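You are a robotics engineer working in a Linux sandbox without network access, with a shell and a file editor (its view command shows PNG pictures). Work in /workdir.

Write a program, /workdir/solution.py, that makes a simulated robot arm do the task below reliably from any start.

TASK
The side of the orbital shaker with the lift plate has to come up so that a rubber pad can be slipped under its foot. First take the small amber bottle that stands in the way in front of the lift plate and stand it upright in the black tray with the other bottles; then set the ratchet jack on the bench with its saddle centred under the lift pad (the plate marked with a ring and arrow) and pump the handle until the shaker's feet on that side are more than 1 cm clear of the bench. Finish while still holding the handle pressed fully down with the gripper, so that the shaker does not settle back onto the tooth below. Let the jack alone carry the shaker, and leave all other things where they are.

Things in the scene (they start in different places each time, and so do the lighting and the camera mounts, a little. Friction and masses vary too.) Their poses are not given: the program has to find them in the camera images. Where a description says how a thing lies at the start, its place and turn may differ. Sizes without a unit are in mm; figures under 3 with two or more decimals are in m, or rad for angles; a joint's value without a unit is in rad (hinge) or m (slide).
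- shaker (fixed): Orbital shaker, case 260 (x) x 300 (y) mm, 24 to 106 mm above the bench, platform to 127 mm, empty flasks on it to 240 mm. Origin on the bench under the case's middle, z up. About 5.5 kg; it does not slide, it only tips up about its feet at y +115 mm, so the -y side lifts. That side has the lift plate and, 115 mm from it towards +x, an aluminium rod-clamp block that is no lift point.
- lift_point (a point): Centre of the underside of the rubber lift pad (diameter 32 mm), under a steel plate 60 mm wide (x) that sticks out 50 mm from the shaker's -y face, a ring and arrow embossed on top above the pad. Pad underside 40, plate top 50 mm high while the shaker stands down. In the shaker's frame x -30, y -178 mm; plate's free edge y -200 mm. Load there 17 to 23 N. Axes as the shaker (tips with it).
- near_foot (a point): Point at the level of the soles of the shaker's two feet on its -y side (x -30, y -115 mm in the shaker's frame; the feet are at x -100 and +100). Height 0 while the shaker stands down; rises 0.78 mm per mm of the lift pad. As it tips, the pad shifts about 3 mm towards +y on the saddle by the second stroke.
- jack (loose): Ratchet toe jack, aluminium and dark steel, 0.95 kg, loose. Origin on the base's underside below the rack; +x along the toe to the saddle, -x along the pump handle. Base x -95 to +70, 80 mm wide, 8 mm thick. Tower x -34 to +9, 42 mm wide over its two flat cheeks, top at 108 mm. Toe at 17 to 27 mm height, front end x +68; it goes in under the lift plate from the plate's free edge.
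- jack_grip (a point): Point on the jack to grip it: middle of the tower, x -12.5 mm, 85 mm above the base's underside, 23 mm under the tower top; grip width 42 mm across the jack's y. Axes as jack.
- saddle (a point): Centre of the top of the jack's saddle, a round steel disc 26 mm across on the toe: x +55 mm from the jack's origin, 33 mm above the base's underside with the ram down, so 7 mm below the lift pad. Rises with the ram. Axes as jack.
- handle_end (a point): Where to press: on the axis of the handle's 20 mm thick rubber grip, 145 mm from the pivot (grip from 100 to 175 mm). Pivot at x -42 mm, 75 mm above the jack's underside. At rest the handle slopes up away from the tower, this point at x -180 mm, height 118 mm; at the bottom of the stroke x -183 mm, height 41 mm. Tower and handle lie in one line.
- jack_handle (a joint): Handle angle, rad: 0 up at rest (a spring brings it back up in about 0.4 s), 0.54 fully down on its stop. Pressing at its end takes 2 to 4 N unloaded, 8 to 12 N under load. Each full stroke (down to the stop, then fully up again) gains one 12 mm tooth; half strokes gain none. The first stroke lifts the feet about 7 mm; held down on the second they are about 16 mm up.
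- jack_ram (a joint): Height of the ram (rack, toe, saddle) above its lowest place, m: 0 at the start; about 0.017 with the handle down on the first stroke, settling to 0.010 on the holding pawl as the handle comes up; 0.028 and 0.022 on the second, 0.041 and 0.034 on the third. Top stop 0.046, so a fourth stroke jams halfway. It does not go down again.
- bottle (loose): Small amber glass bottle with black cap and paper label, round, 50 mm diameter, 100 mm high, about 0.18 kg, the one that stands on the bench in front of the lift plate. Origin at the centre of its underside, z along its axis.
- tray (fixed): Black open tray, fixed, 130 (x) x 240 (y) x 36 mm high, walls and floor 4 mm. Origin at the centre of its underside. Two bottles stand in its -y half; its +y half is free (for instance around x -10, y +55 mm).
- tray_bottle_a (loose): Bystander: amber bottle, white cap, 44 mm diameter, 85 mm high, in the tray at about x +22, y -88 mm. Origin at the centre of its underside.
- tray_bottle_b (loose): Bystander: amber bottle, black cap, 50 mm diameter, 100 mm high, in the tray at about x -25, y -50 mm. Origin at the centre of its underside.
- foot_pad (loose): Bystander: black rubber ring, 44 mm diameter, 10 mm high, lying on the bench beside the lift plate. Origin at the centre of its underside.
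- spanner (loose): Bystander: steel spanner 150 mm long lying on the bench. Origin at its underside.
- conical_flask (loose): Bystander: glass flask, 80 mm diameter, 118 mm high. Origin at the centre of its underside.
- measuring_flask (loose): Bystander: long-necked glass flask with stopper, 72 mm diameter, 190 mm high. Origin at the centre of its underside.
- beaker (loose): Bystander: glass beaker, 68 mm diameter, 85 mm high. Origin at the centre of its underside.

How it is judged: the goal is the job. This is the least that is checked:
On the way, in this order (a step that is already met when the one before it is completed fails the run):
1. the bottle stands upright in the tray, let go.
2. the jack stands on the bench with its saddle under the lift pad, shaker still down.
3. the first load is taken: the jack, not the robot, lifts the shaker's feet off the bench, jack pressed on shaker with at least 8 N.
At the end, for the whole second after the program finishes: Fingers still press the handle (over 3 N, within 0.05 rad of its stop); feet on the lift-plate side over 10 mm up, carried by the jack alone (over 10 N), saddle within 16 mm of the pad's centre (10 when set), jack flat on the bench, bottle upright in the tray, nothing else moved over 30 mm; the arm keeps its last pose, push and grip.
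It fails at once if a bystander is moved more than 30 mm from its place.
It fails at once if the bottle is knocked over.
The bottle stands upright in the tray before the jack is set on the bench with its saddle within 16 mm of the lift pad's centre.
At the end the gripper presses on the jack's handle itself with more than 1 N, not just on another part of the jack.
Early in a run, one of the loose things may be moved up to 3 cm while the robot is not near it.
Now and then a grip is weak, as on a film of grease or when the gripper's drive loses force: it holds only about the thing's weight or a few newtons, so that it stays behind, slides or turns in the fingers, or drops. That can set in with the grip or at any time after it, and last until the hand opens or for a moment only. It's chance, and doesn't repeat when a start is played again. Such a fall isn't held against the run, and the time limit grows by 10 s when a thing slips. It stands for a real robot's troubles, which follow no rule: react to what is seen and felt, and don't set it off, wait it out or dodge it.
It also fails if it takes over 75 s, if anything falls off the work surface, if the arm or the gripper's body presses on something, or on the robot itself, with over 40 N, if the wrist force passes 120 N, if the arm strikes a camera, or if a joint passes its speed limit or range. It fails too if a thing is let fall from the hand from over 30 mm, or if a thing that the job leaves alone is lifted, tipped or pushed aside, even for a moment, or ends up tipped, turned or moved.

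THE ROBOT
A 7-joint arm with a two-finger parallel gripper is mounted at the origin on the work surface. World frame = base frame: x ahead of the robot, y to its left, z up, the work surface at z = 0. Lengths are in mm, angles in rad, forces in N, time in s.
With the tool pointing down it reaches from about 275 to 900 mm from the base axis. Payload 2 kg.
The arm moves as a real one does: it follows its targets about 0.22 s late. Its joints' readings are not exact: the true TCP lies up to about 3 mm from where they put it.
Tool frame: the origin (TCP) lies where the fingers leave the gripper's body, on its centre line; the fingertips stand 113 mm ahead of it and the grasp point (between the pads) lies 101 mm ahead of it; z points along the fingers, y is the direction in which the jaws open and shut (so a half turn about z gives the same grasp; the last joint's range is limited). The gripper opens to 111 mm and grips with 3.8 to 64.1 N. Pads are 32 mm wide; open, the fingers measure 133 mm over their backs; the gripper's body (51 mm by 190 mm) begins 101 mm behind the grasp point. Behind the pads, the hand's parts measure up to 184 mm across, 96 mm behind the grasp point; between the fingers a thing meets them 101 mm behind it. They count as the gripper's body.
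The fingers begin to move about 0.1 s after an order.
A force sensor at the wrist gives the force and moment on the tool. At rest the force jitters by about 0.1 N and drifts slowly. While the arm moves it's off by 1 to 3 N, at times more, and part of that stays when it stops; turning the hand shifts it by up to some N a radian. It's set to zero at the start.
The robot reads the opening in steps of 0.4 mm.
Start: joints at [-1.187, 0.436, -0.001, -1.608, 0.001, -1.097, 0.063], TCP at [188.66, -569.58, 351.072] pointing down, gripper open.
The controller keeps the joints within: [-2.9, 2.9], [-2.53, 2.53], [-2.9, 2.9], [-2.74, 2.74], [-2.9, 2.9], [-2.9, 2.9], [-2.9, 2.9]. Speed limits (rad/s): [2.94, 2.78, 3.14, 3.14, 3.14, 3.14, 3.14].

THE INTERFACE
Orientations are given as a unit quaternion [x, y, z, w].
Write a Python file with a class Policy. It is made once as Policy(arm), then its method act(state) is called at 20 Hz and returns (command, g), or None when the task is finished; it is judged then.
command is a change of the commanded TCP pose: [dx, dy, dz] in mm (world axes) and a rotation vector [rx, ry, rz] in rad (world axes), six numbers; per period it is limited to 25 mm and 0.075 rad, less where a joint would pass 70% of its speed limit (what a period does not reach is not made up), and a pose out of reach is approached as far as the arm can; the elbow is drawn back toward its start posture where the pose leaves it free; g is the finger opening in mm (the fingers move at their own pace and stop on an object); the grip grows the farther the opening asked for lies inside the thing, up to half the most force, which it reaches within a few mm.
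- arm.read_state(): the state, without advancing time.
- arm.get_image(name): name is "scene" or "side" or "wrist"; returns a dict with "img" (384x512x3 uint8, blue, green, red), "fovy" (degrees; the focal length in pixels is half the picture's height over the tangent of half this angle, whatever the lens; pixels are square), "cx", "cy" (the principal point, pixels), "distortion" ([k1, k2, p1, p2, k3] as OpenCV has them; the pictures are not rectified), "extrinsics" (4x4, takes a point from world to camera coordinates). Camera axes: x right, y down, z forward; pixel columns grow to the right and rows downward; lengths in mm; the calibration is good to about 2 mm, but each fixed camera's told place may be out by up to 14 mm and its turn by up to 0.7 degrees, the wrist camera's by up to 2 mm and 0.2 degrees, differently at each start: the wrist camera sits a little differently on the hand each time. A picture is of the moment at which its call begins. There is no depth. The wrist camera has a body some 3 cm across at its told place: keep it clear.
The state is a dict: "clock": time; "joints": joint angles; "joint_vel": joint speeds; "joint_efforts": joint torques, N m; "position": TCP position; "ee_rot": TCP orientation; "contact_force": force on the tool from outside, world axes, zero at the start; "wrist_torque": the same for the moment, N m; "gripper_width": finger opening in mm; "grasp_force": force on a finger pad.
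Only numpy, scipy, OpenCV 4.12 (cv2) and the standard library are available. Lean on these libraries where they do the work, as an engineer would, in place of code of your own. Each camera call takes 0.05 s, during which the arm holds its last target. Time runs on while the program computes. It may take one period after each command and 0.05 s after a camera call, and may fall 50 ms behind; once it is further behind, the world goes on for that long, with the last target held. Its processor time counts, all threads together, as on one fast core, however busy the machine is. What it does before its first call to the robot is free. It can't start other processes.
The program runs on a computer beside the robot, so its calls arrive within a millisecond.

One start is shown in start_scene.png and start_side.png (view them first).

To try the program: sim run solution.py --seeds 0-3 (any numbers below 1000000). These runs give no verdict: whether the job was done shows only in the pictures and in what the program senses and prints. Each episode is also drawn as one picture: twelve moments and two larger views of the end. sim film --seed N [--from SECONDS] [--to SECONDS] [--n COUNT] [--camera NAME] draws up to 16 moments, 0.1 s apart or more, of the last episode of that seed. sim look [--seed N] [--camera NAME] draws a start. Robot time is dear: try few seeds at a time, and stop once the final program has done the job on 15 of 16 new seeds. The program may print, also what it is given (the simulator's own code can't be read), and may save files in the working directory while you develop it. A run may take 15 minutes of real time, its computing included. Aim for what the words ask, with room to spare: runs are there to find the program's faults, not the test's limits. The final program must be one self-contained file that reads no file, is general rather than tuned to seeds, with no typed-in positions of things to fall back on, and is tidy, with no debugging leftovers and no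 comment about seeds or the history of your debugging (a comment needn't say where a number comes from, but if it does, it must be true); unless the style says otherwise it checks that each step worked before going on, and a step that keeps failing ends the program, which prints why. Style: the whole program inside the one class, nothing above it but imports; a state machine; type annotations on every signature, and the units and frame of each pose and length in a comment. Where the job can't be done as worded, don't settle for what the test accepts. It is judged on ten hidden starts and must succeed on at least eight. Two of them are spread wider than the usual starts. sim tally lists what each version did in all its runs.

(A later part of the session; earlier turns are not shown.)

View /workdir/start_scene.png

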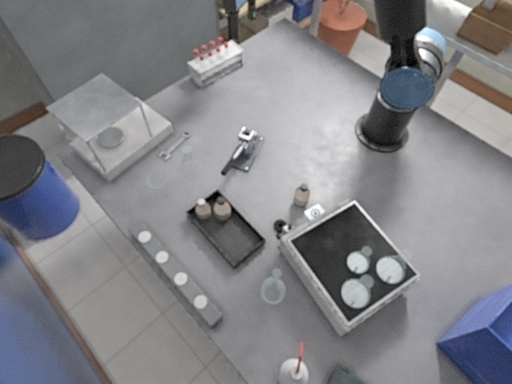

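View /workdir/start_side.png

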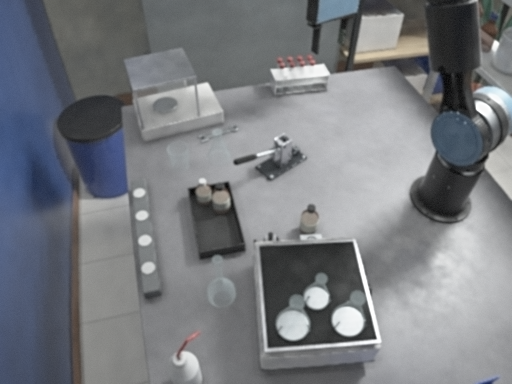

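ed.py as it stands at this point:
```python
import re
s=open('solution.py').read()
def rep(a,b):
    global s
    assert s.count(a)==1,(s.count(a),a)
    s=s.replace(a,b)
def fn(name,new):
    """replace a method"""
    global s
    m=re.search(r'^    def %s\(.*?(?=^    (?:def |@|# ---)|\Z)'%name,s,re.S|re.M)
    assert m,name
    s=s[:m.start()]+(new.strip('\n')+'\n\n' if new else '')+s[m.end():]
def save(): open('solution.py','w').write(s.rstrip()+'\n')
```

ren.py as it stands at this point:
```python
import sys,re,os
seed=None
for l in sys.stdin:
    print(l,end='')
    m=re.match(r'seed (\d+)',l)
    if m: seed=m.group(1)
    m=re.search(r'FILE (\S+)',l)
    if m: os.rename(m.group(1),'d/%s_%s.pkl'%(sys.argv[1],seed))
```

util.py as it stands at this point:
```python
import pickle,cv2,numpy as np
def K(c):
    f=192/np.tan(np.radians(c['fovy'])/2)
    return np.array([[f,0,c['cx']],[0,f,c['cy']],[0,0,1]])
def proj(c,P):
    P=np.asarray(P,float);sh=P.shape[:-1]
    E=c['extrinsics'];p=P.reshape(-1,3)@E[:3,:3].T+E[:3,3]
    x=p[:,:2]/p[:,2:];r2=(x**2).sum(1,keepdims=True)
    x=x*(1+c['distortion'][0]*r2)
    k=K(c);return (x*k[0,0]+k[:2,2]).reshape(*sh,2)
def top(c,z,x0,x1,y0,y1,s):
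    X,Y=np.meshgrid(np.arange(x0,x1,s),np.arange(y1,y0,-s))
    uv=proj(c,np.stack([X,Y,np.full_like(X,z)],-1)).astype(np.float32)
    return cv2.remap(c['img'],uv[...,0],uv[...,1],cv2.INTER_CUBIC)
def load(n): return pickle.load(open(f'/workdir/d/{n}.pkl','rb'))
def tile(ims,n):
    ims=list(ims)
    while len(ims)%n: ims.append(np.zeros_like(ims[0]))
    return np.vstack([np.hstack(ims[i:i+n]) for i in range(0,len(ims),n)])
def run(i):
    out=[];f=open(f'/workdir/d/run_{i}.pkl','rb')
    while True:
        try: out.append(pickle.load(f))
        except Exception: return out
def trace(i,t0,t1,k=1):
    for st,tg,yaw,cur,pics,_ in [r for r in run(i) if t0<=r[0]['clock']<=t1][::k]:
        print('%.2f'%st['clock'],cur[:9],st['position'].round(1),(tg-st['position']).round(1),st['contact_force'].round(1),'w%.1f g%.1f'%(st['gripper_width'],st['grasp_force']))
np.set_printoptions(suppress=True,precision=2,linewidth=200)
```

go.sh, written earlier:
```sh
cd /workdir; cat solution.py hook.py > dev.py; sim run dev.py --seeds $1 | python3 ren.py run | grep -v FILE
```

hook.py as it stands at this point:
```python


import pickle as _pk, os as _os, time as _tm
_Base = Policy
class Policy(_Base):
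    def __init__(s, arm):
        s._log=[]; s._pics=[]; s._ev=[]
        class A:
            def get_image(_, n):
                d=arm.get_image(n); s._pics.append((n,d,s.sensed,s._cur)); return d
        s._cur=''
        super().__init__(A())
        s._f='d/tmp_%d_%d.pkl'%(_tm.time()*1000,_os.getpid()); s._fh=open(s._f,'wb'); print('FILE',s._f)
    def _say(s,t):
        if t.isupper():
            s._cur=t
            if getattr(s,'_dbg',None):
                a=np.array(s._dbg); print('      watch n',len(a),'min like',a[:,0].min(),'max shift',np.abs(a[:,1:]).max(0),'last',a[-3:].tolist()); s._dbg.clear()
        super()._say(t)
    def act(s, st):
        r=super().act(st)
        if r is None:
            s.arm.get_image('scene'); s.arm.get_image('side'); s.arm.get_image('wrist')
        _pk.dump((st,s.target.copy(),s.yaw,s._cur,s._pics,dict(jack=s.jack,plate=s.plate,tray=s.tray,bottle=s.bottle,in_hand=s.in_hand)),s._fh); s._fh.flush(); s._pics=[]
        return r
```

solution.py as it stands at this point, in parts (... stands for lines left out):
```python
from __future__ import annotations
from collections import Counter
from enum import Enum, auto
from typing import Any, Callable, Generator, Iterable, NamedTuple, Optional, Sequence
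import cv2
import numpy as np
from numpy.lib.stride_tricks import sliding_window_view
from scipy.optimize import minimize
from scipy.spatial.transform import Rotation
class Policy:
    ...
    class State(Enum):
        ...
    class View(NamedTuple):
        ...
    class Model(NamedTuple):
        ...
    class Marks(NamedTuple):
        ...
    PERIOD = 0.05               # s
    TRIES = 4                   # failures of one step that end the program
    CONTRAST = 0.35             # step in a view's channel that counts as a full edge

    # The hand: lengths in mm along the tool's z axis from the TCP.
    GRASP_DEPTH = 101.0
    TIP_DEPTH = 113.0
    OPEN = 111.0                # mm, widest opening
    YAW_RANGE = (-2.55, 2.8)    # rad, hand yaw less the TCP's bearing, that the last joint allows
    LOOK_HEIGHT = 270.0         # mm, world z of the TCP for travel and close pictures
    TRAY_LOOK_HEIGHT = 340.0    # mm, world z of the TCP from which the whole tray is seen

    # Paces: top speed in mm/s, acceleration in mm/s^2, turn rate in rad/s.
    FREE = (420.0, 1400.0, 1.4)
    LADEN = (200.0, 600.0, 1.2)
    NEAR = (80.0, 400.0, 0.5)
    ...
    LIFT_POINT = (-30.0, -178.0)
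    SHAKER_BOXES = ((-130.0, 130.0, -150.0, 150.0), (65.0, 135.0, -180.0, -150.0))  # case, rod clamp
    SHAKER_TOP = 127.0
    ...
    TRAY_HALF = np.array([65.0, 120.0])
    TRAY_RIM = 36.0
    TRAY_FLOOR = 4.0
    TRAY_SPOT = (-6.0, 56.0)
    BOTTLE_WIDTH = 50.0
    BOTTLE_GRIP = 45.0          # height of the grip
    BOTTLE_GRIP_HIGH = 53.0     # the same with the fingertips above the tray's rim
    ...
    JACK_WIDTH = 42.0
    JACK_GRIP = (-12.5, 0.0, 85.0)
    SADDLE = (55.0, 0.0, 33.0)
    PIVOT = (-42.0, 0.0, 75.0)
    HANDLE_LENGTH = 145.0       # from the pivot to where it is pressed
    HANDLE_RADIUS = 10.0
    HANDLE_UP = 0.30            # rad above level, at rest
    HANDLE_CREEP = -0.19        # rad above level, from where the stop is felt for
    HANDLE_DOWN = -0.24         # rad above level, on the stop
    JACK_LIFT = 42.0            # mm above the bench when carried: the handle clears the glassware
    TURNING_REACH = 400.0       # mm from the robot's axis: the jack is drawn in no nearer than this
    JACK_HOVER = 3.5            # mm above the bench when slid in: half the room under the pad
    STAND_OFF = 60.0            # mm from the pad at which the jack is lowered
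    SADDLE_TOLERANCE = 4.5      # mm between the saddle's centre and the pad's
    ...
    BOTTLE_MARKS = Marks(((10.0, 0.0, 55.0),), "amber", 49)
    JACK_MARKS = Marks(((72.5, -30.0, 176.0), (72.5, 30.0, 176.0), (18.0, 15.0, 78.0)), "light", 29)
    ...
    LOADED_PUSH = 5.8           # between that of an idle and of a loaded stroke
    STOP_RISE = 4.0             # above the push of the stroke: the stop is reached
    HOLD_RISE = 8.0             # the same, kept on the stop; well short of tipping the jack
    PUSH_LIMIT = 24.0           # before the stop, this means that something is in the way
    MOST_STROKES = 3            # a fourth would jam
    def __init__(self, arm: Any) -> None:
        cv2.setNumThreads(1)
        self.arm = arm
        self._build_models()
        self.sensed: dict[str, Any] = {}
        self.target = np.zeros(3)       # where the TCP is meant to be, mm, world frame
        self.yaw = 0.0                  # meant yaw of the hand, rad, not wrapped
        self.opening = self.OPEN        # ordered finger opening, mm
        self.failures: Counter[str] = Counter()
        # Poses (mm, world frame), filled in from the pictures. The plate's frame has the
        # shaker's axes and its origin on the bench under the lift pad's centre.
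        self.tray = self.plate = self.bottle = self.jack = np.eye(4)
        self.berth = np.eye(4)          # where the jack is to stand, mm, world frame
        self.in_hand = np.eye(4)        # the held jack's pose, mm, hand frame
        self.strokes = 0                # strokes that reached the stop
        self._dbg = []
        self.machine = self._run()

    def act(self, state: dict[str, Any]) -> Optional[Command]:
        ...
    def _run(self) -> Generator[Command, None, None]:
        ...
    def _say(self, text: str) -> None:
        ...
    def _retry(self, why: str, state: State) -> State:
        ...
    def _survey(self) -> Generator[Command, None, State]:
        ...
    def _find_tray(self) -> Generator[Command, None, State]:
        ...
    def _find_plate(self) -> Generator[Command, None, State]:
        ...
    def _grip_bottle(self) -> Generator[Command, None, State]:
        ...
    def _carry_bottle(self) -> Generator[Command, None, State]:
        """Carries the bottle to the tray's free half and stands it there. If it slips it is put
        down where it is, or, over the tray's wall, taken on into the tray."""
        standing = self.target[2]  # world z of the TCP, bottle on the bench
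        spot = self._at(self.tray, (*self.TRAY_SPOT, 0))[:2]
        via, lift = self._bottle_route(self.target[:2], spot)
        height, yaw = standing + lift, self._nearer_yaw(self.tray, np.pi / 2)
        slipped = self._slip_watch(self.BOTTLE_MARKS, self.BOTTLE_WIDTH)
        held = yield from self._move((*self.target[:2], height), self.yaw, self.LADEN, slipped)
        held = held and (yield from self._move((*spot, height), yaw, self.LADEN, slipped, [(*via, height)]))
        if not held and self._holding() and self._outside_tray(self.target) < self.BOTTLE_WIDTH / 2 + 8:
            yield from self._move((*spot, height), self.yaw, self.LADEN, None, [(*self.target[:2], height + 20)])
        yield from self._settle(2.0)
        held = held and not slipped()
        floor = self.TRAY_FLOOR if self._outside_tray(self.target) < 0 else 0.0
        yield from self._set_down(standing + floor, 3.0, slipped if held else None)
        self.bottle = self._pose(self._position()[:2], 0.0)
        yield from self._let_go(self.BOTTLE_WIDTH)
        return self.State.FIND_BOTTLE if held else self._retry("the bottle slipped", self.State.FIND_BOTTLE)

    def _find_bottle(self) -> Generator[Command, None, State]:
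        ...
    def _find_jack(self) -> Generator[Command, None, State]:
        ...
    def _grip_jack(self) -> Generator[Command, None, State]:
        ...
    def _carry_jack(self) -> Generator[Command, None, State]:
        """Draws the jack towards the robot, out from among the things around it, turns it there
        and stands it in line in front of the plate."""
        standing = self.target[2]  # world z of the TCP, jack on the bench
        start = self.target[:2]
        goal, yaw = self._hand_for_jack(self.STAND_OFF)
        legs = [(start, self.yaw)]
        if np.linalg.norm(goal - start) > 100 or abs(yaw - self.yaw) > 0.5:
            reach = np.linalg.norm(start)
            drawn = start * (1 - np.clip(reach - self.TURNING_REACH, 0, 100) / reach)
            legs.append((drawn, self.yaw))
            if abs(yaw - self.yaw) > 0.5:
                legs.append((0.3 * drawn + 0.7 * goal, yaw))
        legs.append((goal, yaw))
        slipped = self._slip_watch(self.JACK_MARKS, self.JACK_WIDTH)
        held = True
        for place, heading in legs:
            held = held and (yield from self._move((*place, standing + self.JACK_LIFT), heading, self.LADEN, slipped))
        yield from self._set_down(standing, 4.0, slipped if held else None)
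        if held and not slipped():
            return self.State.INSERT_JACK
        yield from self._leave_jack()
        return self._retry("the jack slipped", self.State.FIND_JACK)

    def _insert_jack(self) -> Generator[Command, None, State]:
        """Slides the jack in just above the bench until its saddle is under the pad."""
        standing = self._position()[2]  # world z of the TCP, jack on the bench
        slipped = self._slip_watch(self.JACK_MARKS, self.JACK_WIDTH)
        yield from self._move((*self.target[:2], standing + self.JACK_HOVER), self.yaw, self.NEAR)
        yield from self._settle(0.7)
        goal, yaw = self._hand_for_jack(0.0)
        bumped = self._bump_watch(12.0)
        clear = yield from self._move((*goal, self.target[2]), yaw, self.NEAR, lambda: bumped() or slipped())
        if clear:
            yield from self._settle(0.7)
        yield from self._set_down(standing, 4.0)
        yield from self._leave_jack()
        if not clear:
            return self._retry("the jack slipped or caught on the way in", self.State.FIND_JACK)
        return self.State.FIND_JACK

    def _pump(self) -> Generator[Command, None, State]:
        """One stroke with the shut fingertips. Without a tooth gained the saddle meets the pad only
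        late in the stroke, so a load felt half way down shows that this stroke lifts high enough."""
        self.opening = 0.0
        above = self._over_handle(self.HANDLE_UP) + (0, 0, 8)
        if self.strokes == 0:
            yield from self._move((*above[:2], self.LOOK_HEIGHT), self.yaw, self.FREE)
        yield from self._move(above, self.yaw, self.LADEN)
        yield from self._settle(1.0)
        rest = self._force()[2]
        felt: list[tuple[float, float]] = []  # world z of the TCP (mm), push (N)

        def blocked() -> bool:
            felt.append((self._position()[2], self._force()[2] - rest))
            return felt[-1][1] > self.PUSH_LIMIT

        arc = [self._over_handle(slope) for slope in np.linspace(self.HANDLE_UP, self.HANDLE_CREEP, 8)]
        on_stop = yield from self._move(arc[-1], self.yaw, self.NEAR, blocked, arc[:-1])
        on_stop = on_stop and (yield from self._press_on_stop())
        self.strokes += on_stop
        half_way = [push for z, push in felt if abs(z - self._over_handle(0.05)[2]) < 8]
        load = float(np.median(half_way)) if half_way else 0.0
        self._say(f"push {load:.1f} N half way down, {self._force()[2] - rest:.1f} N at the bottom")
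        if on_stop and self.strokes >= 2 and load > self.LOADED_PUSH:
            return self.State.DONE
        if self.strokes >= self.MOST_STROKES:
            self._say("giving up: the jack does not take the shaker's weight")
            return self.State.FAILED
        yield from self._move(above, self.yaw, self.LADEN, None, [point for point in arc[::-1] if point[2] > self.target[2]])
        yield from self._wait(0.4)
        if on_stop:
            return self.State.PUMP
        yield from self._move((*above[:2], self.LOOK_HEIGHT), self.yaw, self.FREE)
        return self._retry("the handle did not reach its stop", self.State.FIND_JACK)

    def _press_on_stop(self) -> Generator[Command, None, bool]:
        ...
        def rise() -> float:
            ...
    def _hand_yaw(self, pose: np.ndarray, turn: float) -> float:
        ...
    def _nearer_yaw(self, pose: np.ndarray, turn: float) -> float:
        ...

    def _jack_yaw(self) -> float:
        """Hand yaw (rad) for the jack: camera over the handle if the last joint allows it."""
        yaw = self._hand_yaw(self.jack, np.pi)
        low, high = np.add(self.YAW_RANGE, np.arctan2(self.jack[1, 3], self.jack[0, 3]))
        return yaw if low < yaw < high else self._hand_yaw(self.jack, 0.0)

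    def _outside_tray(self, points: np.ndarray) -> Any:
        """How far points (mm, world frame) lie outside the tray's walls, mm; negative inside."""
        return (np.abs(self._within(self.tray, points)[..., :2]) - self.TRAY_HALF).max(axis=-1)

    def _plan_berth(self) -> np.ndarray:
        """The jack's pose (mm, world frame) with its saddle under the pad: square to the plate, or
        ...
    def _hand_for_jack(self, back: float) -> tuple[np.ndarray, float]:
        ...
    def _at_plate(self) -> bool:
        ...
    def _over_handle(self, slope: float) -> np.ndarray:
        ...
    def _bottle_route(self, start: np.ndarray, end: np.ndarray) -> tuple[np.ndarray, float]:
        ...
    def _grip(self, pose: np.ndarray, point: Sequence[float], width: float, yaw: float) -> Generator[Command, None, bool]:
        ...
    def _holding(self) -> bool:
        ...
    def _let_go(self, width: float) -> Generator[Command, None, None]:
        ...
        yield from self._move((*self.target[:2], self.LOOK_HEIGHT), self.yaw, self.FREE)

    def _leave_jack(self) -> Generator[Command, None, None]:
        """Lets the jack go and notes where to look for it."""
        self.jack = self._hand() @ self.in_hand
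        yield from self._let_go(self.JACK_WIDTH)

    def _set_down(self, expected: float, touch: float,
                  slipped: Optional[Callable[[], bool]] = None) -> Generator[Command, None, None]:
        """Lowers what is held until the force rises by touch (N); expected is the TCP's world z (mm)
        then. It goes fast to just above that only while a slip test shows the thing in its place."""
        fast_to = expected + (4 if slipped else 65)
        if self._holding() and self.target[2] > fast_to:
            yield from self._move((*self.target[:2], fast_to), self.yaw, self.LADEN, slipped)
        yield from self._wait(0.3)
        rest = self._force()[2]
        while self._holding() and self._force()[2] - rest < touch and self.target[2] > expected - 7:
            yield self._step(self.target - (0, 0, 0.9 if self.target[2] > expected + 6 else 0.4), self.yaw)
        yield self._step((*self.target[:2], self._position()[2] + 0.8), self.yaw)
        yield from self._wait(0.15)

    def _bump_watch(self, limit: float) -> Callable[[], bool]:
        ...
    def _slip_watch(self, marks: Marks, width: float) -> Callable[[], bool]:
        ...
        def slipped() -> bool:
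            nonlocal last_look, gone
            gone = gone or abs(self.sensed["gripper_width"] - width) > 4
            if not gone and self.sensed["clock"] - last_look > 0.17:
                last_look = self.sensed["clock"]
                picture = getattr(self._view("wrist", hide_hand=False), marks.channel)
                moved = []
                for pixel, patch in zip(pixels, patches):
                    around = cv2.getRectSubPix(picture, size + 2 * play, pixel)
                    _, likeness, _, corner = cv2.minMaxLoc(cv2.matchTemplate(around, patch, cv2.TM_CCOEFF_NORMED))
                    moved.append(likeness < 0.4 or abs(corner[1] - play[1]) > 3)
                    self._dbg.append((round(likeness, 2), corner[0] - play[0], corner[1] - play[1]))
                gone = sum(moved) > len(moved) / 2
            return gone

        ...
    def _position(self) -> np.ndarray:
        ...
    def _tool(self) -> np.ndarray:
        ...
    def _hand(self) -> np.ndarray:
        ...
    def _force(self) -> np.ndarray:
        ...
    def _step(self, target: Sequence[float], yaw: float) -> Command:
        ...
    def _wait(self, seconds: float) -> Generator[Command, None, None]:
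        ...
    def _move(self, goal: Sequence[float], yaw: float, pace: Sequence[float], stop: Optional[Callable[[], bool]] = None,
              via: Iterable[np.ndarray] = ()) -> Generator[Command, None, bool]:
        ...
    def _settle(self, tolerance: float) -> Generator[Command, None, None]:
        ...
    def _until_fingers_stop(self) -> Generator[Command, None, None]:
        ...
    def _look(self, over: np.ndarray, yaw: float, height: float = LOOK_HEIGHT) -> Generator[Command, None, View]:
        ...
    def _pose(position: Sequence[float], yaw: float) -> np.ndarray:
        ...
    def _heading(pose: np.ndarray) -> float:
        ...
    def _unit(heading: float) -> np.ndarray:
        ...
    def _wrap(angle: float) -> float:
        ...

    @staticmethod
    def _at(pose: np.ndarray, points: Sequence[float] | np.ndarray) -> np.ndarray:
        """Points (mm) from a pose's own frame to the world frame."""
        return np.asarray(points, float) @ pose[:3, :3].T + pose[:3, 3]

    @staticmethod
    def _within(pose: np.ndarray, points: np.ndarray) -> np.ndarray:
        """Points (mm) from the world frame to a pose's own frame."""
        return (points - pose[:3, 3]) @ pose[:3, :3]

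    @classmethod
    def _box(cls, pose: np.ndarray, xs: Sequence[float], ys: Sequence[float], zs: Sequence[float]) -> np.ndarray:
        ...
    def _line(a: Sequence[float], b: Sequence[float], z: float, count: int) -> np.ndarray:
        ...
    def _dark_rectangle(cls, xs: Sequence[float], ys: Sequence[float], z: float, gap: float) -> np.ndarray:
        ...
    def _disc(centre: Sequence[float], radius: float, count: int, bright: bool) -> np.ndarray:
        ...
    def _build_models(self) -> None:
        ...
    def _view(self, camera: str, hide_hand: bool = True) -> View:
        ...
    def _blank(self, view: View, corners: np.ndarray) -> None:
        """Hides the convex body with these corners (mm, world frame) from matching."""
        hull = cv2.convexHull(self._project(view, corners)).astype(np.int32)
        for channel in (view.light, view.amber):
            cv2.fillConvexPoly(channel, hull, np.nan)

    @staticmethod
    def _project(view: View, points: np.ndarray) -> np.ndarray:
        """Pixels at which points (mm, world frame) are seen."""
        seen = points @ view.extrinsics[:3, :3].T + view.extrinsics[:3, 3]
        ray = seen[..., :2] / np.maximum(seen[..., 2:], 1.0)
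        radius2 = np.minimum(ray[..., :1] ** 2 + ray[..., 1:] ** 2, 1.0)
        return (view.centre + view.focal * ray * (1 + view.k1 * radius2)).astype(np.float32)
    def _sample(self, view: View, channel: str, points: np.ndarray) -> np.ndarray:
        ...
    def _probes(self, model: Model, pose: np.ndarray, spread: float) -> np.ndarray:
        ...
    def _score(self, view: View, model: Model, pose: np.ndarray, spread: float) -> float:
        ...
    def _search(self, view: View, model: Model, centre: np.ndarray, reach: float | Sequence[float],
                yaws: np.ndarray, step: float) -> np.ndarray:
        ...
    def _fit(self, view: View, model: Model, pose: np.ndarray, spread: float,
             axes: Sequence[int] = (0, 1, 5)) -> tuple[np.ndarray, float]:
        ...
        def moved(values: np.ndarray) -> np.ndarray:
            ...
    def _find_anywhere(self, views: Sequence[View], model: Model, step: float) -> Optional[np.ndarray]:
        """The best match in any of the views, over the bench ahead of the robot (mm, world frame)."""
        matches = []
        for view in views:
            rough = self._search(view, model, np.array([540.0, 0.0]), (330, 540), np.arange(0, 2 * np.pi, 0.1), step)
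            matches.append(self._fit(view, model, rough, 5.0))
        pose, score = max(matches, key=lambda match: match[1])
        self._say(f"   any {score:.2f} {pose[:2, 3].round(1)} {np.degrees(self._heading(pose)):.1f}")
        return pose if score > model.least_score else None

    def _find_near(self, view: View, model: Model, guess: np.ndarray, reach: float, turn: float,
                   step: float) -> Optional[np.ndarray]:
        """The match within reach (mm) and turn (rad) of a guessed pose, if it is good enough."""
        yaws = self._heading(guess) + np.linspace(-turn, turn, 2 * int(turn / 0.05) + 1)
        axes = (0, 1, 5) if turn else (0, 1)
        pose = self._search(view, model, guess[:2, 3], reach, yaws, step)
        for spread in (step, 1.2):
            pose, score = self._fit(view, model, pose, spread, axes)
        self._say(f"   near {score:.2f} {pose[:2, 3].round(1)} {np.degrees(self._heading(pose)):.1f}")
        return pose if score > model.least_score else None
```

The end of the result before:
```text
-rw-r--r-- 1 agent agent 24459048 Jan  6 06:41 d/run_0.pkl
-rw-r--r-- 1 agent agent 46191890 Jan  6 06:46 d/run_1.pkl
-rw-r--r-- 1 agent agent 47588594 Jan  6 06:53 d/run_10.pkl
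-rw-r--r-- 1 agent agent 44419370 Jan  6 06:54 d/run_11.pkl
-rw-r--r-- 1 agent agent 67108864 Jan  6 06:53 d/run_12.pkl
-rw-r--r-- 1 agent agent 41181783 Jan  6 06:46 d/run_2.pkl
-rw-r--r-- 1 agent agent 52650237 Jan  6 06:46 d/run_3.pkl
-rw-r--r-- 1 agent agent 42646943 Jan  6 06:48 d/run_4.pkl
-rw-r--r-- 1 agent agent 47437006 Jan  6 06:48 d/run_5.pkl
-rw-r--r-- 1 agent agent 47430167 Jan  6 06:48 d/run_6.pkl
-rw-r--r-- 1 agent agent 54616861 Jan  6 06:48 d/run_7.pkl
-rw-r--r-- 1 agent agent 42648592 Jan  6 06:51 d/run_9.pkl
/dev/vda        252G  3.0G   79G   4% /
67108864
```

```bash
cd /workdir; cat > e6.py <<'E'
from ed import *
rep('''        self._dbg = []
''','')
rep('''                    self._dbg.append((round(likeness, 2), corner[0] - play[0], corner[1] - play[1]))
''','')
rep('''        self._say(f"   any {score:.2f} {pose[:2, 3].round(1)} {np.degrees(self._heading(pose)):.1f}")
''','')
rep('''        self._say(f"   near {score:.2f} {pose[:2, 3].round(1)} {np.degrees(self._heading(pose)):.1f}")
''','')
rep('standing + floor, 3.0, slipped','standing + floor, slipped')
rep('standing, 4.0, slipped','standing, slipped')
rep('self._set_down(standing, 4.0)','self._set_down(standing)')
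rep('''expected: float, touch: float,
                  slipped:''','''expected: float, slipped:''')
rep('''until the force rises by touch (N); expected is the TCP's world z (mm)
        then. It''','''until it is felt to stand; expected is the TCP's world z (mm) then.
        It''')
rep('- rest < touch and','- rest < self.TOUCH and')
rep('''    OPEN = 111.0 ''','''    TOUCH = 4.5                 # N, rise in the wrist force that shows a held thing standing
    OPEN = 111.0 ''')
rep('''        if self.strokes == 0:
            yield from self._move((*above[:2], self.LOOK_HEIGHT), self.yaw, self.FREE)
        yield from self._move(above, self.yaw, self.LADEN)
        yield from self._settle(1.0)
''','''        yield from self._move(above, self.yaw, self.LADEN)
        yield from self._until_fingers_stop()
        yield from self._settle(1.0)
''')
rep('points: np.ndarray) -> Any:','points: np.ndarray) -> np.ndarray:')
save()
E
python3 e6.py
cat > hook.py <<'E'


import pickle as _pk, os as _os, time as _tm
_Base = Policy
class Policy(_Base):
    def __init__(s, arm):
        s._pics=[]; s._n=0; s._q=0
        class A:
            def get_image(_, n):
                d=arm.get_image(n); s._n+=1
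                if s._cur[:3] not in('CAR','INS') or s._n%3==0: s._pics.append((n,d,s.sensed,s._cur))
                return d
        s._cur=''; s._sc=[]
        super().__init__(A())
        s._f='d/tmp_%d_%d.pkl'%(_tm.time()*1000,_os.getpid()); s._fh=open(s._f,'wb'); print('FILE',s._f)
    def _fit(s,v,m,p,sp,*a):
        r=super()._fit(v,m,p,sp,*a)
        if sp in(1.2,5.0): s._sc.append('%s:%.2f'%(s._cur[-4:],r[1]))
        return r
    def _say(s,t):
        if t.isupper(): s._cur=t
        if not t.isupper() or t in('DONE','FAILED'): super()._say(t)
    def act(s, st):
        r=super().act(st); s._q=np.maximum(s._q,np.abs(st['joints']))
        if r is None:
            s.arm.get_image('scene'); s.arm.get_image('side'); s.arm.get_image('wrist'); print(' '.join(s._sc)); print('qmax',s._q.round(2))
        _pk.dump((st,s.target.copy(),s.yaw,s._cur,s._pics,dict(jack=s.jack,plate=s.plate,tray=s.tray,bottle=s.bottle,in_hand=s.in_hand)),s._fh); s._fh.flush(); s._pics=[]
        return r
E
bash go.sh 28; bash go.sh 16; bash go.sh 32
cat solution.py hook.py | sed 's/YAW_RANGE = (-2.55, 2.8)/YAW_RANGE = (-2.55, 2.0)/' > devtoe.py;  sim run devtoe.py --seeds 19 | python3 ren.py run | grep -v FILE; python3 chk.py 28 16 32 19; sim tally | tail -4
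```

View /workdir/pics/t.png

```text
seed 28: ran (45.8 s, 0.35 s of it while the program computed)
  peaks (forces smoothed over 0.04 s; joint_speed as a share of its limit): {'wrist_N': 23.3, 'joint_speed': 0.52}
  printed:
     31.6 s  saddle 1.1 mm from the pad's centre
     38.0 s  push 3.3 N half way down, 22.4 N at the bottom
     44.4 s  push 10.1 N half way down, 22.8 N at the bottom
     44.4 s  DONE
    RVEY:0.91 RVEY:0.93 RVEY:0.71 RVEY:0.69 RVEY:0.42 RVEY:0.75 TRAY:0.48 LATE:0.85 LATE:0.78 TTLE:0.69 JACK:0.57 JACK:0.36 JACK:0.51 JACK:0.57
    qmax [1.19 0.75 0.39 2.21 0.28 1.14 1.59]
seed 28 drawn, picture: /workdir/pics/film_54_28.png
1 run
seed 16: ran (45.18 s, 0.33 s of it while the program computed)
  peaks (forces smoothed over 0.04 s; joint_speed as a share of its limit): {'wrist_N': 25.11, 'joint_speed': 0.31}
  printed:
     31.5 s  saddle 0.5 mm from the pad's centre
     37.6 s  push 3.4 N half way down, 24.5 N at the bottom
     43.7 s  push 10.1 N half way down, 24.7 N at the bottom
     43.7 s  DONE
    RVEY:0.95 RVEY:0.94 RVEY:0.74 RVEY:0.82 RVEY:0.78 RVEY:0.79 TRAY:0.48 LATE:0.80 LATE:0.76 TTLE:0.59 JACK:0.71 JACK:0.31 JACK:0.47 JACK:0.56
    qmax [1.19 0.78 0.22 2.27 0.14 1.2  2.3 ]
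seed 16 drawn, picture: /workdir/pics/film_55_16.png
1 run
seed 32: ran (29.16 s, 0.86 s of it while the program computed)
  peaks (forces smoothed over 0.04 s; joint_speed as a share of its limit): {'wrist_N': 36.4, 'joint_speed': 0.51}
  printed:
     25.7 s  trying again: the jack slipped
     26.1 s  trying again: jack not seen standing
     26.4 s  trying again: jack not seen standing
     27.0 s  trying again: jack not seen standing
     27.5 s  giving up after 4 tries: jack not seen standing
     27.5 s  FAILED
    RVEY:0.95 RVEY:0.88 RVEY:0.84 RVEY:0.85 RVEY:0.78 RVEY:0.73 TRAY:0.57 LATE:0.85 LATE:0.69 TTLE:0.57 JACK:0.69 JACK:0.33 JACK:0.14 JACK:0.13 JACK:0.15 JACK:0.15
    qmax [1.19 0.8  0.41 2.19 0.21 1.2  2.52]
seed 32 drawn, picture: /workdir/pics/film_56_32.png
1 run
seed 19: ran (57.78 s, 0.33 s of it while the program computed)
  peaks (forces smoothed over 0.04 s; joint_speed as a share of its limit): {'wrist_N': 32.52, 'joint_speed': 0.39}
  printed:
     34.3 s  trying again: the jack slipped or caught on the way in
     37.9 s  saddle 19.7 mm from the pad's centre
     37.9 s  trying again: the saddle is not centred
     44.1 s  saddle 1.3 mm from the pad's centre
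     50.1 s  push 2.9 N half way down, 23.4 N at the bottom
     56.3 s  push 10.2 N half way down, 23.2 N at the bottom
     56.3 s  DONE
    RVEY:0.97 RVEY:0.90 RVEY:0.78 RVEY:0.84 RVEY:0.82 RVEY:0.72 TRAY:0.61 LATE:0.70 LATE:0.64 TTLE:0.49 JACK:0.66 JACK:0.40 JACK:0.64 JACK:0.13 JACK:0.30 JACK:0.46 JACK:0.57
    qmax [1.19 0.76 0.58 2.26 0.33 1.17 2.01]
seed 19 drawn, picture: /workdir/pics/film_57_19.png
1 run
28 DONE t 44.4 feet mm ['17.2', '15.8'] F [-2.1  4.8 22.8] z 161.2 grip dips []
16 DONE t 43.7 feet mm ['16.0', '16.2'] F [-1.   5.8 24.7] z 161.9 grip dips []
32 FAILED t 27.5 feet mm ['0.0', '-2.2'] F [ 0.6  2.  -9.1] z 269.3 grip dips [(22.4, 'CARRY_JACK', 23.5), (23.3, 'CARRY_JACK', 0.0)]
19 DONE t 56.3 feet mm ['16.2', '14.5'] F [-1.   5.5 22.9] z 161.7 grip dips []
version 11, devweak.py: 1 runs, on seeds 11; peak wrist force 25 N, highest fall 0 mm, largest shift of a thing to be left alone 0 mm
version 12, dev.py: 3 runs, on seeds 16,28,32; peak wrist force 36 N, highest fall 0 mm, largest shift of a thing to be left alone 0 mm
version 13, devtoe.py: 1 runs, on seeds 19; peak wrist force 32 N, highest fall 0 mm, largest shift of a thing to be left alone 0 mm
The program as it stands hasn't run.
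```

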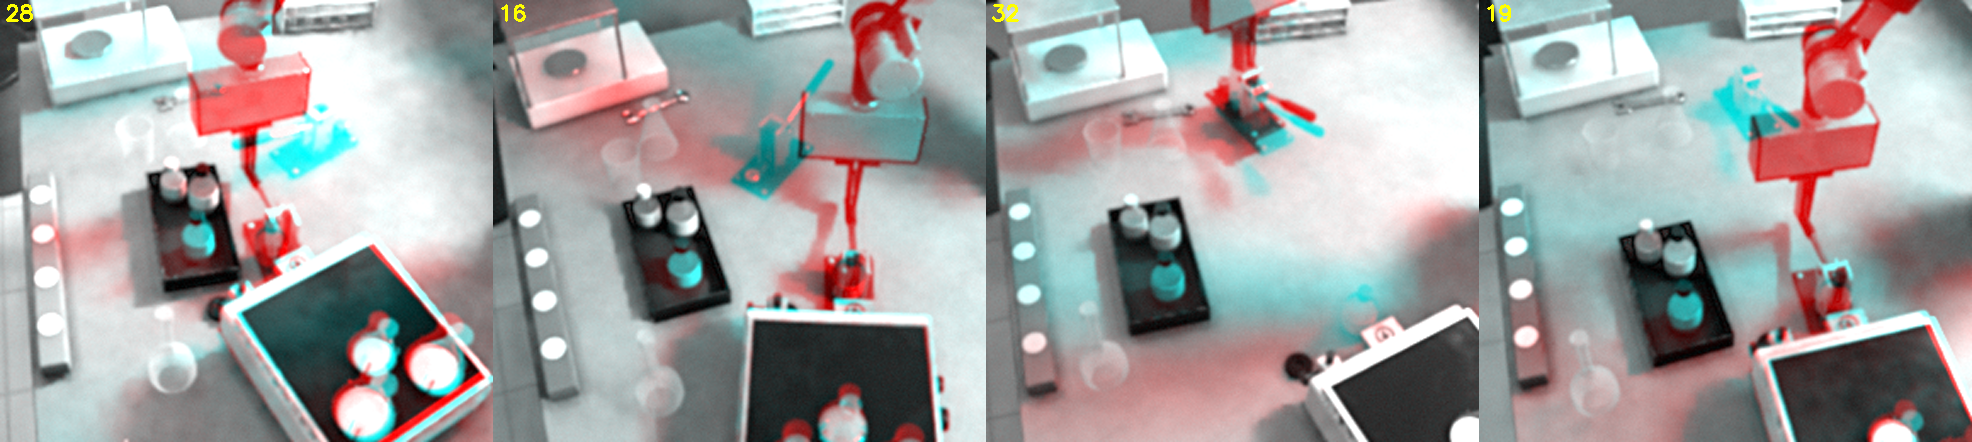

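```bash
cd /workdir; python3 -c "
from util import *
trace(32,21,26.4,2);print();trace(19,32,34.4,2)
P=[p for x in run(32) for p in x[4] if p[0]=='wrist' and p[2]['clock']>19]
Q=[p for x in run(19) for p in x[4] if p[0]=='wrist' and 31<p[2]['clock']<38]
ims=[]
for p in P[:5]+P[-2:]+Q[-5:]:
    im=p[1]['img'].copy();cv2.putText(im,'%.1f %s'%(p[2]['clock'],p[3]),(5,375),0,.6,(0,255,255));ims.append(im)
cv2.imwrite('pics/t.png',tile(ims,4))"; sim film --seed 32 --from 22 --to 26 --n 16 --camera wrist
```

View /workdir/pics/t.png

```text
21.01 GRIP_JACK [ 462.2 -379.2  244.4] [  0.7   0.6 -13.1] [0.1 2.2 0.7] w71.9 g0.0
21.11 GRIP_JACK [ 462.6 -379.3  241.3] [  0.3   0.8 -20.3] [-0.   2.4  0.5] w71.9 g0.0
21.21 GRIP_JACK [ 463.3 -379.6  234.9] [ -0.4   1.1 -24.9] [0.7 1.8 0.3] w71.9 g0.0
21.31 GRIP_JACK [ 463.2 -379.1  225.4] [ -0.2   0.6 -25.8] [ 0.2  1.7 -0.7] w71.9 g0.0
21.41 GRIP_JACK [ 462.9 -378.7  214.8] [  0.    0.2 -23.4] [ 1.   2.  -0.4] w71.9 g0.0
21.51 GRIP_JACK [ 462.8 -378.5  204.5] [  0.1   0.  -17.8] [1.2 1.2 0.1] w71.9 g0.0
21.61 GRIP_JACK [ 462.7 -378.4  195.7] [ 0.2 -0.1 -9.7] [1.5 1.8 0.3] w71.9 g0.0
21.71 GRIP_JACK [ 462.7 -378.3  189.7] [ 0.3 -0.2 -3.7] [ 0.6  1.9 -0.6] w71.9 g0.0
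21.81 GRIP_JACK [ 462.6 -378.3  186.9] [ 0.3 -0.2 -0.9] [ 0.4  1.3 -0.2] w71.9 g0.0
21.91 GRIP_JACK [ 462.3 -378.1  186. ] [ 0.7 -0.4  0. ] [ 0.3  1.8 -0. ] w71.9 g0.0
22.01 GRIP_JACK [ 462.4 -378.3  185.9] [ 0.6 -0.3  0.1] [ 0.3  1.9 -0.1] w65.7 g0.0
22.11 GRIP_JACK [ 462.8 -378.5  185.8] [ 0.2 -0.   0.2] [ 2.4 -1.1 -6.5] w41.7 g31.4
22.21 GRIP_JACK [ 462.8 -378.5  185.8] [ 0.2 -0.   0.2] [-0.2  3.5  4.8] w41.7 g32.1
22.41 CARRY_JAC [ 462.8 -378.6  185.6] [0.1 0.1 3.1] [0.3 2.1 2.3] w41.7 g23.5
22.56 CARRY_JAC [ 462.8 -378.6  185.6] [0.2 0.1 9.9] [ 0.6  1.4 -2.1] w41.7 g23.4
22.66 CARRY_JAC [ 462.7 -378.3  186.5] [ 0.2 -0.2 18.1] [ 1.3  1.6 -2.7] w41.7 g23.4
22.81 CARRY_JAC [ 462.7 -378.2  193.4] [ 0.2 -0.3 20.7] [ 0.9  2.4 -2.5] w41.7 g23.4
22.96 CARRY_JAC [ 462.8 -378.5  204.3] [ 0.2  0.  18. ] [ 0.9  2.1 -1.9] w41.7 g23.4
23.06 CARRY_JAC [ 462.8 -378.7  211.3] [0. 0. 0.] [ 0.2  1.8 -2.4] w41.7 g23.4
23.21 CARRY_JAC [ 462.9 -379.3  220.2] [-0.1  0.5 -9. ] [-3.6 11.7 74.2] w34.8 g47.6
23.31 CARRY_JAC [ 464.  -380.1  219.6] [-1.2  1.4 -8.3] [-0.3  1.7  0.6] w4.4 g0.0
23.41 CARRY_JAC [ 464.5 -381.   217.9] [-1.8  2.3 -6.7] [ 0.1  2.7 37. ] w0.4 g18.2
23.51 CARRY_JAC [ 465.3 -382.1  217.3] [-2.6  3.4  1.1] [-0.4  1.6 34.2] w0.4 g17.7
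23.61 CARRY_JAC [ 465.4 -382.2  217.5] [-2.6  3.4  0.9] [ 1.2 -0.4 20.1] w0.4 g11.1
23.71 CARRY_JAC [ 464.8 -381.6  217.7] [-2.1  2.8  0.8] [ 2.1 -1.9  7.9] w0.4 g5.8
23.81 CARRY_JAC [ 464.  -380.3  217.8] [-1.2  1.5  0.7] [-7.6 -2.  13.3] w6.5 g16.3
23.91 CARRY_JAC [ 463.2 -379.4  217.7] [-0.4  0.6  0.7] [ 0.9  1.3 -3.2] w10.9 g34.0
24.01 CARRY_JAC [ 462.9 -378.8  217.7] [-0.1  0.   0.7] [ 0.8  1.4 -5.6] w10.9 g33.9
24.11 CARRY_JAC [ 462.5 -378.4  217.7] [ 0.3 -0.3  0.7] [ 1.1  1.2 -4. ] w10.9 g33.9
24.21 CARRY_JAC [ 462.5 -378.4  217.7] [ 0.3 -0.3  0.7] [ 1.   1.8 -4.3] w10.9 g33.9
24.31 CARRY_JAC [ 462.5 -378.4  217.7] [ 0.2 -0.3  0.7] [ 0.8  2.4 -3. ] w10.9 g33.9
24.41 CARRY_JAC [ 462.5 -378.5  217.7] [ 0.2 -0.3  0.7] [ 0.8  2.7 -2.5] w10.9 g33.9
24.51 CARRY_JAC [ 462.5 -378.5  217.7] [ 0.2 -0.3  0.7] [ 0.5  2.9 -2.3] w10.9 g33.9
24.61 CARRY_JAC [ 462.5 -378.5  217.7] [ 0.2 -0.2  0.7] [ 0.4  3.2 -1.7] w10.9 g33.9
24.71 CARRY_JAC [ 462.5 -378.6  217.7] [ 0.2 -0.2  0.7] [ 0.5  3.6 -1.4] w10.9 g33.9
24.81 CARRY_JAC [ 462.5 -378.6  217.7] [ 0.2 -0.1  0.7] [ 0.3  3.4 -1.4] w10.9 g33.9
24.91 CARRY_JAC [ 462.5 -378.7  217.7] [ 0.2 -0.1  0.7] [ 0.3  3.4 -1. ] w10.9 g33.9
25.01 CARRY_JAC [ 462.5 -378.7  217.7] [ 0.2 -0.   0.7] [ 0.2  3.4 -0.9] w10.9 g33.9
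25.11 CARRY_JAC [ 462.5 -378.7  217.7] [ 0.2 -0.   0.7] [-0.   3.2 -0.8] w10.9 g33.9
25.21 CARRY_JAC [ 462.5 -378.8  217.7] [0.2 0.  6.1] [-0.   3.7 -0.5] w10.9 g33.9
25.31 CARRY_JAC [ 462.6 -378.7  217.8] [ 0.2 -0.  18.8] [ 1.7  2.2 -7.7] w10.9 g33.8
25.41 CARRY_JAC [ 461.6 -378.3  219.7] [ 1.1 -0.5 32.1] [  0.6   2.3 -10.8] w10.9 g33.5
25.51 CARRY_JAC [ 461.4 -378.1  228.2] [ 1.4 -0.7 36.4] [ -0.2   3.3 -12. ] w10.9 g33.6
25.61 CARRY_JAC [ 462.4 -378.8  242.5] [ 0.4  0.1 27.5] [-0.3  2.5 -9.7] w10.9 g33.6
25.71 FIND_JACK [ 463.1 -379.3  256.7] [ 1.5 -1.1 13.3] [ 1.4  1.9 -8.7] w10.9 g33.7
25.81 FIND_JACK [ 463.4 -379.5  265.3] [ 1.9 -1.5  4.7] [ 0.5  1.5 -8.1] w10.9 g33.7
25.91 FIND_JACK [ 464.  -380.   268.1] [ 1.3 -1.1  1.9] [ 0.5  1.9 -9. ] w10.9 g33.7
26.01 FIND_JACK [ 464.6 -380.6  268.8] [ 0.7 -0.5  1.2] [ 0.3  1.6 -9.3] w10.9 g33.6
26.16 FIND_JACK [ 464.8 -380.9  268.7] [ 0.5 -0.2  1.3] [ 0.2  1.9 -9.3] w10.9 g33.6
26.26 FIND_JACK [ 464.9 -380.9  268.8] [ 0.4 -0.1  1.2] [ 0.5  1.7 -9.6] w10.9 g33.6
26.36 FIND_JACK [ 465.1 -381.   269. ] [ 0.2 -0.1  1. ] [ 0.5  1.8 -9.6] w10.9 g33.6

32.08 INSERT_JA [433.8  59.7 189.9] [ 0.8 14.  -0.3] [-1.  -0.3 -9.3] w41.7 g32.0
32.17 INSERT_JA [434.2  65.1 189.8] [0. 0. 0.] [-0.5 -1.1 -9.8] w41.7 g32.0
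32.33 INSERT_JA [434.7  72.1 189.8] [-0.5 -7.   0. ] [-0.   0.5 -9.4] w41.7 g32.0
32.42 INSERT_JA [434.7  70.8 189.9] [-0.5 -5.7 -0. ] [-0.6 -0.5 -9.1] w41.7 g32.0
32.52 INSERT_JA [434.8  67.1 190. ] [-0.7 -2.1 -0.2] [-0.9 -1.4 -9.4] w41.7 g32.0
32.62 INSERT_JA [434.8  65.3 190.1] [-0.6 -0.2 -1.1] [-0.8 -1.  -9.4] w41.7 g32.0
32.73 INSERT_JA [434.6  64.6 190.2] [-0.4  0.5 -2. ] [-0.6 -1.1 -9.4] w41.7 g32.0
32.83 INSERT_JA [434.2  64.4 190. ] [-0.   0.7 -2.5] [-1.1 -0.9 -9.2] w41.7 g32.0
32.92 INSERT_JA [434.1  64.6 189.1] [ 0.   0.5 -2.5] [-0.7 -0.5 -9.6] w41.7 g32.0
33.02 INSERT_JA [434.   64.9 188.2] [ 0.2  0.2 -2.3] [-0.7 -0.6 -9.9] w41.7 g32.0
33.12 INSERT_JA [433.9  65.  187.3] [ 0.3  0.1 -2.2] [-0.7 -0.6 -9.7] w41.7 g32.0
33.23 INSERT_JA [433.9  65.  186.4] [ 0.3  0.1 -2.2] [-1.2 -0.1 -8.2] w41.7 g32.0
33.33 INSERT_JA [434.1  65.  186. ] [0.1 0.1 0.9] [-4.   0.4  9.7] w41.7 g32.1
33.42 INSERT_JA [434.3  64.8 186.1] [-0.1  0.3  0.8] [-1.2 -1.1 -3.4] w41.7 g32.0
33.52 INSERT_JA [434.3  64.8 186.3] [-0.1  0.3  0.7] [-0.5 -1.5 -6.6] w41.7 g32.0
33.62 INSERT_JA [434.4  65.  186.6] [-0.3  0.1  0.3] [-0.6 -0.8 -0.2] w48.3 g0.0
33.73 INSERT_JA [434.9  65.1 187.1] [-0.7 -0.1  6. ] [-0.5 -1.  -0.2] w60.3 g0.0
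33.83 INSERT_JA [434.4  65.  187.5] [-0.2  0.  21. ] [-0.4 -0.4 -0.7] w61.7 g0.0
33.92 INSERT_JA [433.7  64.8 191.3] [ 0.5  0.2 37.1] [-0.2 -1.1 -0.4] w62.1 g0.0
34.02 INSERT_JA [433.7  64.9 202.3] [ 0.5  0.1 46.2] [-1.1 -0.9 -0.8] w62.1 g0.0
34.12 INSERT_JA [434.2  65.2 218.9] [-0.1 -0.2 44.9] [-0.7 -1.5  0. ] w62.1 g0.0
34.23 INSERT_JA [434.8  65.5 237.5] [-0.6 -0.4 32.5] [ 0.2 -0.3 -0.8] w62.1 g0.0
34.33 FIND_JACK [435.2  65.6 254. ] [-1.  -0.5 16. ] [-1.  -1.   1.4] w62.1 g0.0
picture: /workdir/pics/part_1_32.png
```

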